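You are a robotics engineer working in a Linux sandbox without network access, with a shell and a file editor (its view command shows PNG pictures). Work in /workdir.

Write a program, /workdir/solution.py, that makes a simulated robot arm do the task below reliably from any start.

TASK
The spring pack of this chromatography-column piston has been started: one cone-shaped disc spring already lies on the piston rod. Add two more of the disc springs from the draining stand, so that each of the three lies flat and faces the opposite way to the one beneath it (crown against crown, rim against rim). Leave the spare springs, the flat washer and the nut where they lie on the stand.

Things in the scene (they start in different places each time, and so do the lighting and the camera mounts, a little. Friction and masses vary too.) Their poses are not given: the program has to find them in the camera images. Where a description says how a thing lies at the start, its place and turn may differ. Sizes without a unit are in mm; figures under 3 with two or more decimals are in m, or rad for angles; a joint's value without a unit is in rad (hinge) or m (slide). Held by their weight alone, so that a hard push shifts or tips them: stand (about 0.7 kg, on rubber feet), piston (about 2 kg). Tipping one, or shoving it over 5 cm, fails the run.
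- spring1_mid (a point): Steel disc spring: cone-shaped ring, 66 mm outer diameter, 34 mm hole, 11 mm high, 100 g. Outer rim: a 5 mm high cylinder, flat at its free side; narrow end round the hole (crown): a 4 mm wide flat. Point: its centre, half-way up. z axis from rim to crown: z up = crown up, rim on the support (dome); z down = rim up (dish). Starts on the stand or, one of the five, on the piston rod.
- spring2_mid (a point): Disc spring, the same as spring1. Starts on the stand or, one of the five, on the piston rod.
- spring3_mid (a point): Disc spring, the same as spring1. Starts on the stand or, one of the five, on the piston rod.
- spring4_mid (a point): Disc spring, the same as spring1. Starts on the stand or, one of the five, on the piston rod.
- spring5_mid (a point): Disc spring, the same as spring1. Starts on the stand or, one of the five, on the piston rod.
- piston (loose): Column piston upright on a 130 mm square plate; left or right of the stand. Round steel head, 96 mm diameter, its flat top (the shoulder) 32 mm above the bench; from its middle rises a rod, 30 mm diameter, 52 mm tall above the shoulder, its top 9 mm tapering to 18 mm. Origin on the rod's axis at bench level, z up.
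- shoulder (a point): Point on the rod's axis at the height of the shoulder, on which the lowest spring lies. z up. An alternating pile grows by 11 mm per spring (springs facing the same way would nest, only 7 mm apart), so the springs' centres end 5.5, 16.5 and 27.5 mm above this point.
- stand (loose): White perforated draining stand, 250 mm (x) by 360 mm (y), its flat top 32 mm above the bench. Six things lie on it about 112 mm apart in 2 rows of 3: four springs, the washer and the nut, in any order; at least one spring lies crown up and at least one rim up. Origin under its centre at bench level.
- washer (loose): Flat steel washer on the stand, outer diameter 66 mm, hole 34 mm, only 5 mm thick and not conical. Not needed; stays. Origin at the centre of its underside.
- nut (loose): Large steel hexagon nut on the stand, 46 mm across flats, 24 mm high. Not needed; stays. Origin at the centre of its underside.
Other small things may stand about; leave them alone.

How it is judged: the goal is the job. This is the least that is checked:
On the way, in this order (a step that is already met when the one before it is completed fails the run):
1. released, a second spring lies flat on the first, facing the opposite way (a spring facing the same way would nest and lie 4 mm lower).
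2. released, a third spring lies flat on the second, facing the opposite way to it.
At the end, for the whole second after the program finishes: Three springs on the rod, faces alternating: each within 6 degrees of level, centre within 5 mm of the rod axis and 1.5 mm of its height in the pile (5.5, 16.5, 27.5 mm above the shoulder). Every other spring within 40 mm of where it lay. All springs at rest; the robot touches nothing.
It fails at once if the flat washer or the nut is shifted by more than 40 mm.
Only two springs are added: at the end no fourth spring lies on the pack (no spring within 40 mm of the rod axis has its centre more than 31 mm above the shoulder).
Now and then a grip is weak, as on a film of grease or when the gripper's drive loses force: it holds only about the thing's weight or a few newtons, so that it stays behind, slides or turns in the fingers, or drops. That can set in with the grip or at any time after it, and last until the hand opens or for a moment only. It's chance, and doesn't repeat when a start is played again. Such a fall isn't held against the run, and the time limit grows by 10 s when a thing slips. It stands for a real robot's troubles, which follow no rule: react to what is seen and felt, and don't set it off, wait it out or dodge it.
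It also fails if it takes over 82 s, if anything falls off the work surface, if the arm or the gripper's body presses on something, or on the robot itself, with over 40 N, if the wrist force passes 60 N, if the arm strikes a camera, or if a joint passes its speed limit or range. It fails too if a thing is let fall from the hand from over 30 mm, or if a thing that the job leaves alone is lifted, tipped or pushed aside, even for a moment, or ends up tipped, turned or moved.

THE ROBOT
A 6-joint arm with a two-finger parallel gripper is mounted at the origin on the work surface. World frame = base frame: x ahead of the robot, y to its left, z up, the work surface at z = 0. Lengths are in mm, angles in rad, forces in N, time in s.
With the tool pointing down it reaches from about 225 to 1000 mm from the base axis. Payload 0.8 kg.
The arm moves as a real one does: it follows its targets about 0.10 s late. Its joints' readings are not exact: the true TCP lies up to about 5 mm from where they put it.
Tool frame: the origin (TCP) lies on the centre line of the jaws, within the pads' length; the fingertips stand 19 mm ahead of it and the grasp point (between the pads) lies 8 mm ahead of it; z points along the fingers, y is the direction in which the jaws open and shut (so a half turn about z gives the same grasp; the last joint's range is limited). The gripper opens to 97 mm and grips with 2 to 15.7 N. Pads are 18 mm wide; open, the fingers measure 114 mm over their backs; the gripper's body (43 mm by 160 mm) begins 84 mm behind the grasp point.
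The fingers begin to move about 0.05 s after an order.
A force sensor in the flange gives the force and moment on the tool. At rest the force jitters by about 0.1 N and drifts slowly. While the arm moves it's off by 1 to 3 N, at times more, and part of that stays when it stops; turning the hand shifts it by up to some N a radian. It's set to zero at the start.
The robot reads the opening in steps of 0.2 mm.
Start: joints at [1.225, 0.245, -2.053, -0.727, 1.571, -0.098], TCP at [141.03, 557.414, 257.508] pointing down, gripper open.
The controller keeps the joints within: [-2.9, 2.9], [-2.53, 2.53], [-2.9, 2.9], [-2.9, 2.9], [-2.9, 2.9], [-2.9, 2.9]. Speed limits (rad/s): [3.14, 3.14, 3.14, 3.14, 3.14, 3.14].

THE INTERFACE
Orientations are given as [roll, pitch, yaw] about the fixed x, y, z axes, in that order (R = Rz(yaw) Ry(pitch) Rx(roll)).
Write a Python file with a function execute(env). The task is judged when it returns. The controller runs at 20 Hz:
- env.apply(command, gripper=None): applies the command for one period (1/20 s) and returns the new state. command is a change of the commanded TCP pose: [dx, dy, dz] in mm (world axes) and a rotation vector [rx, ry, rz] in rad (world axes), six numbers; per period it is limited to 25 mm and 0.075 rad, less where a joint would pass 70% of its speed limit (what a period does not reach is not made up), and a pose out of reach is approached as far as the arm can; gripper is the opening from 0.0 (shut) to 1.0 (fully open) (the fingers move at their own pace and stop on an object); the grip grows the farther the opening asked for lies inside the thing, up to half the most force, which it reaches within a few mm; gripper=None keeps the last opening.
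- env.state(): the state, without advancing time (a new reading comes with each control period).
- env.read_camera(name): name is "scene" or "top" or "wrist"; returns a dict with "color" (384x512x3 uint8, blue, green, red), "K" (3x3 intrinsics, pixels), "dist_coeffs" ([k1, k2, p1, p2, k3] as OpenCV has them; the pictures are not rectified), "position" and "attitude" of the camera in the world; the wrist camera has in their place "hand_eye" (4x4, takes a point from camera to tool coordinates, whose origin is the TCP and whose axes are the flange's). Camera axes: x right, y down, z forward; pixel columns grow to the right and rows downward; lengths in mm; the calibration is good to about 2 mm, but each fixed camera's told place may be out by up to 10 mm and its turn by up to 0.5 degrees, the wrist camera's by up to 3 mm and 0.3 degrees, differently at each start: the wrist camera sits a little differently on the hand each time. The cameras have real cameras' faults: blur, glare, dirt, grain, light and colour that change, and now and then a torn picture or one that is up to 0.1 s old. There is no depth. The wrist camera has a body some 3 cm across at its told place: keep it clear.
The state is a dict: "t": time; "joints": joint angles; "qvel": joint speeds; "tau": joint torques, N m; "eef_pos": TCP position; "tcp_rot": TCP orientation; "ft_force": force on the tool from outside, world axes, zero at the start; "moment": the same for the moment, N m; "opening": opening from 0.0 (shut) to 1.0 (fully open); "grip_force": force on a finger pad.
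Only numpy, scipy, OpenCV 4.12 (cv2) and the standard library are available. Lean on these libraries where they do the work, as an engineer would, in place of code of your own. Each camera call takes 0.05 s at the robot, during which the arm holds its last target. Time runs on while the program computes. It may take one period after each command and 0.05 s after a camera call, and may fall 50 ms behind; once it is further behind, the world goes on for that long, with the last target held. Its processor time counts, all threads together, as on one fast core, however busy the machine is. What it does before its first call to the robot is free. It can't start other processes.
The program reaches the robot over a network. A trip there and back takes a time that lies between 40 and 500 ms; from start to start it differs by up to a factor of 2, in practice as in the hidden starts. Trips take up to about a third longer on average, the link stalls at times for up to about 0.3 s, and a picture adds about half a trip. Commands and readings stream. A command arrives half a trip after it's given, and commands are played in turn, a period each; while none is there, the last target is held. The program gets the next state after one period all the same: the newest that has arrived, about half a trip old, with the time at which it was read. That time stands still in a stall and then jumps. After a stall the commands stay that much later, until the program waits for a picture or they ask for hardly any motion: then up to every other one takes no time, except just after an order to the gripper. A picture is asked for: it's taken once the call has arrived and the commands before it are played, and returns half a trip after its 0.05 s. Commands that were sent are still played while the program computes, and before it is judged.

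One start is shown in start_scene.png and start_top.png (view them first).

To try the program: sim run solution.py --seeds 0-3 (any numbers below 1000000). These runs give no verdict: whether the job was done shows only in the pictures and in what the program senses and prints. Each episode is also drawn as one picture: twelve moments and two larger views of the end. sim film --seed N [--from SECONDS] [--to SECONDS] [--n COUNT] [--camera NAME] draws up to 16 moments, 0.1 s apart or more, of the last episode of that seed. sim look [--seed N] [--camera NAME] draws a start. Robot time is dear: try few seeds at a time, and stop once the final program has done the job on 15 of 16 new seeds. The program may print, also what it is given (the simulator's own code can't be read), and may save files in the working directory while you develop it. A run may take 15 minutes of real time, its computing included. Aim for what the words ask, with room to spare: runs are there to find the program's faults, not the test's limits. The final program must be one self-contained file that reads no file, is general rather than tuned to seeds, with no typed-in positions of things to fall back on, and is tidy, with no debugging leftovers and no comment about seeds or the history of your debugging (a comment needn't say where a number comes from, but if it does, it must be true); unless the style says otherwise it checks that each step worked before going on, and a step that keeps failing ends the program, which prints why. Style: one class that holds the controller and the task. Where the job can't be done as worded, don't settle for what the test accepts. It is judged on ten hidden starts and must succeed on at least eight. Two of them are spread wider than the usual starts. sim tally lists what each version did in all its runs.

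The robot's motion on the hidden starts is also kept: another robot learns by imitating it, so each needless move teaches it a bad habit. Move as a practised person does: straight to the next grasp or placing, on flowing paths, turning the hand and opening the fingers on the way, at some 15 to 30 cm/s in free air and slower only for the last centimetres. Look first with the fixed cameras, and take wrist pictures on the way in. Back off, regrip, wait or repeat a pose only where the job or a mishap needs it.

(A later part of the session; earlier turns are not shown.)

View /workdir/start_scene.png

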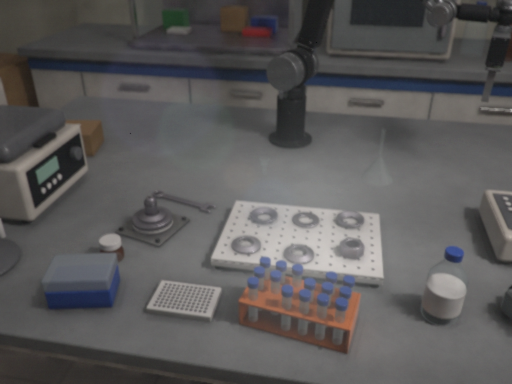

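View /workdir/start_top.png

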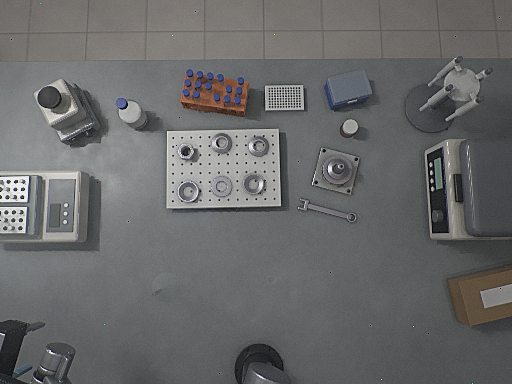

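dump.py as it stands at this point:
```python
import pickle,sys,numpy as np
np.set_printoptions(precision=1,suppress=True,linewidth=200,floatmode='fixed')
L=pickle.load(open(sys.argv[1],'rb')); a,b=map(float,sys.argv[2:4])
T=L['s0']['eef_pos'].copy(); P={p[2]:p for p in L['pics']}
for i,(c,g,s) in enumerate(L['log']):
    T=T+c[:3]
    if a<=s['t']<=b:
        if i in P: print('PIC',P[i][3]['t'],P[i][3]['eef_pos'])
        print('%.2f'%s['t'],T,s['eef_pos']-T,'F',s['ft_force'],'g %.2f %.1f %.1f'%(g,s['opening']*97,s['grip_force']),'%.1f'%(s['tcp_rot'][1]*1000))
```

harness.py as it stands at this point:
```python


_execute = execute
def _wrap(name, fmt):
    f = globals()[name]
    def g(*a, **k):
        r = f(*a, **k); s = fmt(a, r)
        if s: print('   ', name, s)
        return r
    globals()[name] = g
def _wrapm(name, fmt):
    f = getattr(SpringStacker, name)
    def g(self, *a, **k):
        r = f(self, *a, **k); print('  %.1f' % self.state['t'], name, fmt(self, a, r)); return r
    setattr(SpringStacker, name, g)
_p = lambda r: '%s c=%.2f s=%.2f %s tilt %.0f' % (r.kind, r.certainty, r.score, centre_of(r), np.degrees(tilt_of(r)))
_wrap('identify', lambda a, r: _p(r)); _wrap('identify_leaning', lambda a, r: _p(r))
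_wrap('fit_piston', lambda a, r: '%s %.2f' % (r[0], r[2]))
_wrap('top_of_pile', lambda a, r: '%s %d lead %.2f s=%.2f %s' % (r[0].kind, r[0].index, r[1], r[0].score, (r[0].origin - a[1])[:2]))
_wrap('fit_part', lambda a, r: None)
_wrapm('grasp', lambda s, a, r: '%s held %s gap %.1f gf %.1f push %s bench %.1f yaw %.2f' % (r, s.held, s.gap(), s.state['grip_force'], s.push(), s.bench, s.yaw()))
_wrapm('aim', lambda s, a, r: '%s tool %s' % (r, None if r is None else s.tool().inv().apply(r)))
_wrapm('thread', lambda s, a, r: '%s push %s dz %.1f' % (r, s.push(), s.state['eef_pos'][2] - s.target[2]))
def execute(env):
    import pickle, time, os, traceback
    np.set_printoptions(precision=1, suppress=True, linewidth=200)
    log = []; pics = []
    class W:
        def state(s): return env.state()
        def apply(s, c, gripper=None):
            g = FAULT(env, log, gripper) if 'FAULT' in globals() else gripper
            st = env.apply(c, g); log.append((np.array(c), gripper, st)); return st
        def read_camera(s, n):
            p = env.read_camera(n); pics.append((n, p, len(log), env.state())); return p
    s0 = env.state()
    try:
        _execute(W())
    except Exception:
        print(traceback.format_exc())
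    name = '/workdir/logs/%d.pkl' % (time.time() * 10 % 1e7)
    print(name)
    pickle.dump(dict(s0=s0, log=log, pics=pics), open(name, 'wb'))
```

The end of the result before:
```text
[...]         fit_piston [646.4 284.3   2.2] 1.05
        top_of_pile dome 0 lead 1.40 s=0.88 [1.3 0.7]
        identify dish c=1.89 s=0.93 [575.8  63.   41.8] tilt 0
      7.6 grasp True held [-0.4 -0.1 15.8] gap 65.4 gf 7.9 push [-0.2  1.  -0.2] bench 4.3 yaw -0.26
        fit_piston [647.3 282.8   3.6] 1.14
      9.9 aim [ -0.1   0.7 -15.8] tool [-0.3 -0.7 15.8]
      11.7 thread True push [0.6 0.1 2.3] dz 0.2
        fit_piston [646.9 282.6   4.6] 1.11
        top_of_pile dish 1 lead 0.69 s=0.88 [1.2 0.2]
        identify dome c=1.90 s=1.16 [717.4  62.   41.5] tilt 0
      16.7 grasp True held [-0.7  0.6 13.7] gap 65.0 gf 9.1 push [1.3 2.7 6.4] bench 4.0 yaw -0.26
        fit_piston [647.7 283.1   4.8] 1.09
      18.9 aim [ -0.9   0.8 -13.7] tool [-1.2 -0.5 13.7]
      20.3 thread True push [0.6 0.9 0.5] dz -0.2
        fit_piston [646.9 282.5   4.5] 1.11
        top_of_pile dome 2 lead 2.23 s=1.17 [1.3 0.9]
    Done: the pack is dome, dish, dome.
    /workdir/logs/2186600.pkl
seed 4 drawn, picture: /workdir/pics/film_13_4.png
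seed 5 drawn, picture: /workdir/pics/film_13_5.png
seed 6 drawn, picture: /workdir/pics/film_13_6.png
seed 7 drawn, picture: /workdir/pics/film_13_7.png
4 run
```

```bash
cd /workdir; sed -i "s|name = '/workdir/logs/%d.pkl' % (time.time() \* 10 % 1e7)|name = '/workdir/logs/%d.pkl' % (int(pics[0][1]['color'].sum()) % 1000 * 1000 + int(time.time()) % 1000)|" harness.py;  python3 dump.py logs/2186639.pkl 6.6 9.8; echo; python3 dump.py logs/2186651.pkl 15 23.6 | awk 'NR%2==0 || /PIC/'
```

View /workdir/pics/film_13_5.png

```text
PIC 6.8167 [434.9  69.5 121.2]
6.90 [434.2  69.2 120.1] [0.5 0.2 1.1] F [3.3 7.9 0.3] g 0.85 81.9 0.0 -2.4
6.95 [434.1  69.2 119.1] [0.5 0.2 2.0] F [3.1 7.8 0.5] g 0.85 81.9 0.0 -2.3
6.98 [434.1  69.2 116.7] [0.5 0.2 4.4] F [3.2 7.5 0.3] g 0.85 81.9 0.0 -2.2
7.06 [434.0  69.2 112.7] [0.5 0.2 8.4] F [2.9 7.7 0.5] g 0.85 81.9 0.0 -2.1
7.11 [433.8  69.2 107.0] [ 0.6  0.2 14.0] F [2.7 7.4 0.3] g 0.85 81.9 0.0 -2.1
7.16 [433.6  69.2  99.9] [ 0.8  0.3 21.1] F [3.0 7.7 0.5] g 0.85 81.9 0.0 -2.1
7.22 [433.4  69.2  91.8] [ 1.0  0.3 29.3] F [3.0 7.5 0.3] g 0.85 81.9 0.0 -2.4
7.27 [433.2  69.2  83.5] [ 1.4  0.3 37.6] F [2.9 7.8 0.8] g 0.85 81.9 0.0 -3.5
7.33 [433.0  69.2  76.1] [ 1.9  0.3 44.2] F [3.5 8.2 1.0] g 0.85 81.9 0.0 -5.3
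7.36 [432.9  69.2  69.8] [ 2.2  0.3 49.3] F [3.0 7.9 0.7] g 0.85 81.9 0.0 -6.2
7.42 [432.7  69.2  64.7] [ 2.5  0.3 50.3] F [2.2 8.3 0.3] g 0.85 81.9 0.0 -7.1
7.46 [432.6  69.2  60.7] [ 2.5  0.3 50.0] F [2.4 8.5 1.0] g 0.85 81.9 0.0 -7.3
7.53 [432.5  69.2  57.8] [ 2.4  0.3 43.9] F [2.9 7.6 0.9] g 0.85 81.9 0.0 -7.2
7.57 [432.5  69.2  56.1] [ 2.1  0.3 38.9] F [2.4 7.4 1.0] g 0.85 81.9 0.0 -6.4
7.61 [432.5  69.2  55.4] [ 1.7  0.3 32.7] F [2.7 8.3 1.2] g 0.85 81.9 0.0 -5.1
7.67 [432.5  69.2  55.3] [ 0.9  0.3 22.2] F [3.1 8.8 0.5] g 0.85 81.9 0.0 -2.6
7.72 [432.5  69.2  54.9] [ 0.3  0.3 15.9] F [ 2.9  8.1 -0.1] g 0.85 81.9 0.0 -1.0
7.76 [432.5  69.2  54.5] [ 0.0  0.2 12.6] F [ 3.5  7.4 -0.2] g 0.85 81.9 0.0 0.0
7.83 [432.5  69.2  54.1] [-0.2  0.2  7.5] F [ 2.9  7.5 -0.1] g 0.85 81.9 0.0 0.3
7.86 [432.5  69.2  53.7] [-0.2  0.2  5.8] F [3.0 8.5 0.3] g 0.85 81.9 0.0 0.2
7.91 [432.5  69.2  53.3] [-0.3  0.2  4.0] F [2.4 8.9 0.1] g 0.85 81.9 0.0 0.1
7.93 [432.5  69.2  52.9] [-0.3  0.2  3.7] F [2.2 9.0 0.1] g 0.85 81.9 0.0 0.0
8.03 [432.5  69.2  52.5] [0.1 0.3 3.4] F [2.3 8.5 0.3] g 0.85 81.9 0.0 -1.4
8.07 [432.5  69.2  52.1] [0.3 0.3 3.8] F [ 2.3  8.1 -0.1] g 0.85 81.9 0.0 -2.5
8.11 [432.5  69.2  51.7] [0.4 0.3 4.2] F [2.2 8.2 0.0] g 0.85 81.9 0.0 -3.0
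8.16 [432.5  69.2  51.3] [0.5 0.3 4.3] F [ 2.7  8.1 -0.1] g 0.85 81.9 0.0 -3.3
8.22 [432.5  69.2  50.9] [0.5 0.3 4.2] F [ 2.4  8.7 -0.0] g 0.85 81.9 0.0 -3.3
8.28 [432.5  69.2  50.5] [0.4 0.3 4.1] F [2.6 8.7 0.2] g 0.85 81.9 0.0 -3.1
8.30 [432.5  69.2  50.1] [0.4 0.3 4.2] F [2.1 8.5 1.5] g 0.85 81.9 0.7 -3.1
8.37 [432.5  69.2  55.6] [ 0.4  0.3 -1.4] F [-2.3  6.8 11.2] g 0.85 81.9 5.5 -4.6
8.42 [432.5  69.2  55.6] [ 0.4  0.3 -1.5] F [-4.1  6.0 14.7] g 0.85 81.9 7.3 -5.6
8.47 [432.5  69.2  55.6] [ 0.4  0.3 -1.5] F [-5.8  5.8 18.4] g 0.85 81.9 9.1 -6.5
8.52 [432.5  69.2  55.6] [ 0.4  0.3 -1.6] F [-7.3  5.0 21.9] g 0.56 81.9 10.9 -7.4
8.55 [432.5  69.2  55.6] [ 0.4  0.3 -1.6] F [-8.0  4.4 24.2] g 0.56 81.9 12.2 -8.0
8.60 [432.5  69.2  55.6] [ 0.4  0.3 -1.7] F [-9.9  3.8 28.6] g 0.56 81.9 14.4 -9.0
8.66 [432.5  69.2  55.6] [ 0.4  0.3 -1.7] F [-8.5  4.2 28.7] g 0.56 81.9 14.3 -9.4
8.71 [432.5  69.2  55.6] [ 0.2  0.3 -1.4] F [8.2 8.3 6.3] g 0.56 81.9 2.8 -6.8
8.77 [432.5  69.2  55.6] [-0.8  0.3 -1.3] F [6.1 8.2 4.0] g 0.56 81.9 2.1 -2.6
8.82 [432.5  69.2  55.6] [-1.0  0.5 -1.3] F [ 5.3 10.4  4.7] g 0.56 81.0 2.5 -1.2
8.87 [432.5  69.2  55.6] [-1.2  0.9 -1.5] F [ 4.3 11.8  5.9] g 0.56 76.0 3.0 0.3
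8.93 [432.5  69.2  55.6] [-1.2  1.1 -1.5] F [ 4.2 12.1  6.6] g 0.56 68.3 3.1 0.8
8.97 [432.5  69.2  55.6] [-1.3  1.0 -1.5] F [ 3.9 10.6  7.1] g 0.56 64.7 9.5 0.9
9.02 [432.5  69.2  55.8] [-1.3  1.0 -1.8] F [ 3.6 10.6  7.3] g 0.56 64.7 9.9 0.8
9.07 [432.5  69.2  56.9] [-1.3  1.0 -2.9] F [ 3.6 10.4  7.1] g 0.56 64.7 9.9 0.8
9.12 [432.5  69.1  59.4] [-1.3  1.0 -5.3] F [ 3.7 10.5  7.3] g 0.56 64.7 9.9 0.8
9.18 [432.5  69.1  63.5] [-1.3  1.1 -9.4] F [ 3.7 10.7  7.3] g 0.56 64.7 9.9 0.8
9.21 [432.5  68.8  69.2] [ -1.3   1.4 -15.2] F [ 3.6 10.7  7.6] g 0.56 64.7 9.9 0.8
9.26 [432.6  68.3  76.7] [ -1.4   1.9 -22.6] F [ 3.5 10.7  7.6] g 0.56 64.7 9.9 0.8
9.30 [432.8  67.3  85.6] [ -1.6   2.9 -31.5] F [ 3.5 10.6  7.4] g 0.56 64.7 9.9 0.8
9.35 [433.2  65.4  95.2] [ -2.0   4.7 -41.1] F [ 4.8 10.9  6.7] g 0.56 64.7 9.3 1.1
9.41 [433.7  62.8 104.0] [ -3.1   7.1 -49.8] F [5.2 9.7 2.0] g 0.56 64.7 8.3 3.4
9.45 [434.4  59.3 111.3] [ -5.0  10.0 -56.7] F [ 2.6  7.4 -1.5] g 0.56 64.7 7.9 7.8
9.50 [435.2  55.1 116.9] [ -6.5  14.1 -59.7] F [ 2.2  7.6 -2.4] g 0.56 64.7 7.8 10.7
9.57 [436.1  50.2 120.7] [ -7.7  19.0 -56.7] F [ 2.1  7.1 -1.0] g 0.56 64.7 7.8 10.9
9.62 [437.2  44.7 122.8] [ -9.4  24.4 -50.9] F [ 3.3  8.0 -1.2] g 0.56 64.7 7.8 12.0
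9.67 [438.4  38.3 123.3] [-11.3  30.2 -44.7] F [ 2.6  8.3 -1.0] g 0.56 64.7 7.8 13.2
9.72 [439.9  30.5 123.3] [-12.8  36.6 -35.6] F [ 2.2  8.7 -0.5] g 0.56 64.7 7.8 12.9
9.77 [441.7  21.2 123.3] [-13.7  43.7 -26.3] F [ 1.9  8.3 -0.3] g 0.56 64.7 7.8 10.9

15.09 [491.8 104.7 120.2] [-16.3  48.0 -16.0] F [ 4.6 -0.3 -0.3] g 0.85 81.9 0.0 6.7
15.18 [497.8  79.8 120.2] [-20.2  65.5  -6.5] F [ 3.8 -1.2  0.9] g 0.85 81.9 0.0 4.9
15.26 [504.0  54.0 120.2] [-22.8  82.3  -2.0] F [ 4.0 -1.2 -0.2] g 0.85 81.9 0.0 2.2
15.38 [510.2  28.1 120.2] [-22.7  86.6  -0.7] F [ 5.8 -1.5 -1.4] g 0.85 81.9 0.0 1.6
15.49 [516.4   2.2 120.2] [-23.1  88.3  -0.3] F [ 4.1 -3.8 -0.9] g 0.85 81.9 0.0 1.4
15.59 [522.7 -23.7 120.2] [-25.4  99.3   0.3] F [ 4.0 -1.2 -0.6] g 0.85 81.9 0.0 0.1
15.69 [528.9 -49.6 120.2] [-25.7 102.6   1.7] F [ 6.1 -2.6 -1.5] g 0.85 81.9 0.0 -2.6
15.79 [535.1 -75.3 120.2] [-25.0 102.6   3.5] F [ 5.3 -2.7 -0.7] g 0.85 81.9 0.0 -6.2
15.88 [540.7 -98.8 120.2] [-24.9 102.2   3.8] F [ 4.9 -2.6 -0.1] g 0.85 81.9 0.0 -6.7
15.99 [ 545.3 -117.7  120.2] [-22.7  93.0   3.8] F [ 4.6 -2.7 -0.5] g 0.85 81.9 0.0 -6.5
16.09 [ 548.7 -131.9  120.2] [-19.9  81.3   3.9] F [ 5.7 -2.2  1.4] g 0.85 81.9 0.0 -6.4
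16.19 [ 550.9 -141.1  120.2] [-15.9  65.0   3.9] F [ 5.3 -2.3 -1.1] g 0.85 81.9 0.0 -6.4
16.29 [ 551.9 -145.3  120.2] [-11.3  46.2   4.0] F [ 6.4 -2.5 -0.4] g 0.85 81.9 0.0 -6.4
16.38 [ 552.3 -147.0  120.2] [-7.9 32.1  4.0] F [ 5.4 -1.8  0.2] g 0.85 81.9 0.0 -6.4
16.48 [ 552.3 -147.0  120.2] [-3.9 16.1  3.2] F [ 6.1 -2.6  0.4] g 0.85 81.9 0.0 -5.3
PIC 16.925 [ 552.3 -146.3  121.1]
17.11 [ 552.3 -147.0  119.0] [0.1 0.6 2.0] F [ 4.6 -2.6  0.6] g 0.85 81.9 0.0 -1.9
17.18 [ 552.1 -147.0  112.8] [0.4 0.6 8.2] F [ 4.8 -2.4  0.7] g 0.85 81.9 0.0 -2.0
17.31 [ 551.7 -147.0  100.3] [ 0.8  0.6 20.7] F [ 4.9 -2.6  0.7] g 0.85 81.9 0.0 -1.9
17.38 [ 551.2 -146.9   84.2] [ 1.2  0.6 36.2] F [ 4.9 -2.2  1.1] g 0.85 81.9 0.0 -1.0
17.51 [ 550.8 -146.9   70.8] [ 3.0  0.1 45.4] F [ 5.4 -2.5  0.7] g 0.85 81.9 0.0 -4.6
17.61 [ 550.5 -146.9   61.8] [ 5.5 -0.9 45.1] F [ 4.4 -2.2  0.7] g 0.85 81.9 0.0 -10.1
17.68 [ 550.4 -146.9   57.4] [ 5.7 -1.3 38.2] F [ 4.1 -2.6 -1.1] g 0.85 81.9 0.0 -10.3
17.80 [ 550.3 -146.9   56.5] [ 4.4 -1.1 20.6] F [ 4.9 -1.7 -0.5] g 0.85 81.9 0.0 -6.5
17.89 [ 550.3 -146.9   55.7] [ 3.3 -0.9 11.1] F [ 6.0 -3.4 -1.1] g 0.85 81.9 0.0 -4.5
18.00 [ 550.3 -146.9   54.9] [ 1.9 -0.3  4.9] F [ 5.8 -2.6 -0.4] g 0.85 81.9 0.0 -3.0
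18.11 [ 550.3 -146.9   54.1] [ 1.0 -0.0  3.4] F [ 5.7 -2.8  0.1] g 0.85 81.9 0.0 -2.6
18.20 [ 550.3 -146.9   53.3] [ 1.0 -0.0  4.1] F [ 5.0 -3.0  0.7] g 0.85 81.9 0.0 -3.6
18.31 [ 550.3 -146.9   52.5] [0.8 0.1 4.3] F [ 5.0 -2.1  0.5] g 0.85 81.9 0.0 -3.7
18.40 [ 550.3 -146.9   51.7] [0.5 0.2 4.1] F [ 5.0 -2.3  0.6] g 0.85 81.9 0.0 -3.2
18.51 [ 550.3 -146.9   50.9] [0.3 0.2 3.8] F [ 5.2 -2.6  1.7] g 0.85 81.9 1.0 -2.7
18.61 [ 550.3 -146.9   56.0] [ 0.4  0.2 -1.4] F [ 0.3  0.9 11.0] g 0.85 81.9 5.2 -4.2
18.71 [ 550.3 -146.9   56.0] [ 0.4  0.2 -1.4] F [-3.3  2.6 17.7] g 0.56 81.9 8.6 -5.5
18.80 [ 550.3 -146.9   56.0] [ 0.4  0.2 -1.5] F [-6.4  3.1 23.0] g 0.56 81.9 11.3 -6.6
18.89 [ 550.3 -146.9   56.0] [ 0.3  0.2 -1.4] F [ 3.8 -0.2 11.8] g 0.56 81.9 5.6 -5.7
18.98 [ 550.3 -146.9   56.0] [ 0.2  0.2 -1.4] F [ 7.5 -3.2  9.0] g 0.56 81.7 4.3 -4.9
19.11 [ 550.3 -146.9   56.0] [ 0.0 -0.3 -1.4] F [ 5.3 -5.3 11.9] g 0.56 67.2 5.8 -4.4
19.20 [ 550.3 -146.9   57.4] [ 0.0 -0.3 -2.8] F [ 4.9 -5.0 12.1] g 0.56 65.4 9.3 -4.4
19.31 [ 550.3 -146.8   64.2] [ 0.0 -0.4 -9.6] F [ 5.0 -5.0 12.0] g 0.56 65.4 9.3 -4.4
19.41 [ 550.1 -146.0   77.9] [  0.2  -1.2 -23.3] F [ 4.9 -5.1 12.1] g 0.56 65.4 9.3 -4.4
19.52 [ 549.4 -142.9   96.8] [  0.8  -4.2 -42.2] F [ 9.7 -6.0  4.4] g 0.56 65.2 9.2 -3.1
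19.61 [ 547.8 -136.5  112.8] [  0.1  -9.5 -57.2] F [ 5.6 -1.8 -2.3] g 0.56 65.0 7.9 8.0
19.70 [ 545.6 -127.1  121.7] [  1.9 -18.7 -57.0] F [ 5.5 -1.1 -2.2] g 0.56 65.0 7.9 9.4
19.80 [ 542.5 -114.6  123.8] [  4.5 -31.0 -41.8] F [ 6.4 -1.5 -1.2] g 0.56 65.0 7.8 7.2
19.90 [538.2 -96.6 123.8] [  8.7 -46.3 -22.3] F [ 6.6 -2.1 -1.1] g 0.56 65.0 7.8 2.8
20.01 [532.4 -72.6 123.8] [ 14.5 -62.9  -6.3] F [ 5.7 -3.9 -0.3] g 0.56 65.0 7.8 -3.4
20.12 [526.2 -46.6 123.8] [ 17.9 -75.8  -0.1] F [ 4.7 -3.8  0.3] g 0.56 65.0 7.8 -3.7
20.20 [519.9 -20.5 123.8] [ 20.1 -87.7  -0.5] F [ 5.1 -3.4 -1.5] g 0.56 65.0 7.8 2.0
20.30 [513.6   5.5 123.8] [ 21.2 -92.1  -1.1] F [ 5.4 -2.0 -1.8] g 0.56 65.0 7.9 3.3
20.41 [507.3  31.5 123.8] [ 20.8 -90.7  -1.2] F [ 6.3 -2.2 -2.3] g 0.56 65.0 7.8 3.9
20.51 [501.1  57.6 123.8] [ 20.8 -90.6  -1.1] F [ 6.6 -1.9 -1.2] g 0.56 65.0 7.9 4.0
20.61 [494.8  83.5 123.8] [ 20.8 -90.4  -1.1] F [ 6.2 -0.7 -1.5] g 0.56 65.0 7.8 4.0
20.71 [489.1 107.2 123.8] [ 20.2 -88.1  -1.0] F [ 4.8 -4.9 -2.9] g 0.56 65.0 7.8 4.1
20.81 [484.5 126.3 123.8] [ 18.5 -81.2  -1.0] F [ 3.7 -2.7 -2.0] g 0.56 65.0 7.9 4.1
20.90 [481.0 140.6 123.8] [ 16.2 -71.8  -1.0] F [ 5.7 -2.6 -1.2] g 0.56 65.0 7.9 4.1
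21.00 [478.8 149.9 123.8] [ 12.4 -56.0  -1.0] F [ 6.0 -2.8 -0.5] g 0.56 65.0 7.8 4.2
21.11 [477.8 154.2 123.8] [  7.7 -36.9  -1.0] F [ 5.9 -1.5  0.9] g 0.56 65.0 7.9 4.2
21.20 [477.4 155.9 123.8] [  4.1 -23.1  -1.0] F [ 6.4 -2.7  1.2] g 0.56 65.0 7.8 4.2
21.29 [477.4 155.9 123.8] [  0.8 -11.7  -1.0] F [ 6.1 -1.8 -0.9] g 0.56 65.0 7.9 4.2
PIC 21.7833 [476.3 156.0 123.7]
21.88 [477.9 156.3 122.8] [-1.1 -0.3  1.2] F [ 5.5 -2.0 -1.1] g 0.56 65.0 7.8 -0.5
21.99 [479.7 157.7 119.1] [-2.6 -1.6  5.1] F [ 5.2 -2.3 -0.9] g 0.56 65.0 7.8 -1.0
22.09 [480.9 158.6 114.5] [-3.6 -2.5  9.8] F [ 5.8 -2.1 -1.4] g 0.56 65.0 7.8 -1.4
22.18 [481.2 158.8 109.7] [-3.1 -2.4 15.1] F [ 5.6 -2.2 -0.9] g 0.56 65.0 7.8 -4.0
22.29 [481.2 158.8 104.9] [-0.4 -0.8 19.8] F [ 5.2 -1.4 -0.3] g 0.56 65.0 7.8 -10.7
22.39 [481.2 158.8 100.0] [ 0.6  0.2 19.5] F [ 5.6 -2.1 -0.5] g 0.56 65.0 7.8 -8.2
22.49 [481.2 158.8  95.1] [ 1.0  0.6 19.1] F [ 4.8 -2.4 -0.3] g 0.56 65.0 7.8 -6.2
22.58 [481.2 158.8  90.3] [ 1.7  0.8 19.1] F [ 5.0 -2.7 -0.4] g 0.56 65.0 7.8 -5.9
22.69 [481.2 158.8  85.4] [ 2.6  1.0 18.6] F [ 5.3 -1.8 -0.8] g 0.56 65.0 7.8 -6.6
22.77 [481.2 158.8  80.6] [ 3.3  1.1 19.6] F [ 5.2 -2.0 -0.3] g 0.56 65.0 7.8 -7.5
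22.89 [481.2 158.8  76.7] [ 2.5  1.0 17.3] F [ 2.6 -2.0  1.8] g 0.56 65.0 7.9 -5.8
22.99 [481.2 158.8  75.8] [ 0.3  0.4 12.5] F [-2.6 -4.0  8.7] g 0.56 65.2 7.9 -2.2
23.07 [481.2 158.8  75.8] [-0.0  0.4  9.0] F [ 2.5 -2.0  0.5] g 0.85 65.2 7.9 -2.6
23.19 [481.2 158.8  75.8] [0.6 0.4 3.2] F [ 5.0 -1.4  0.2] g 0.85 65.0 7.9 -3.2
```

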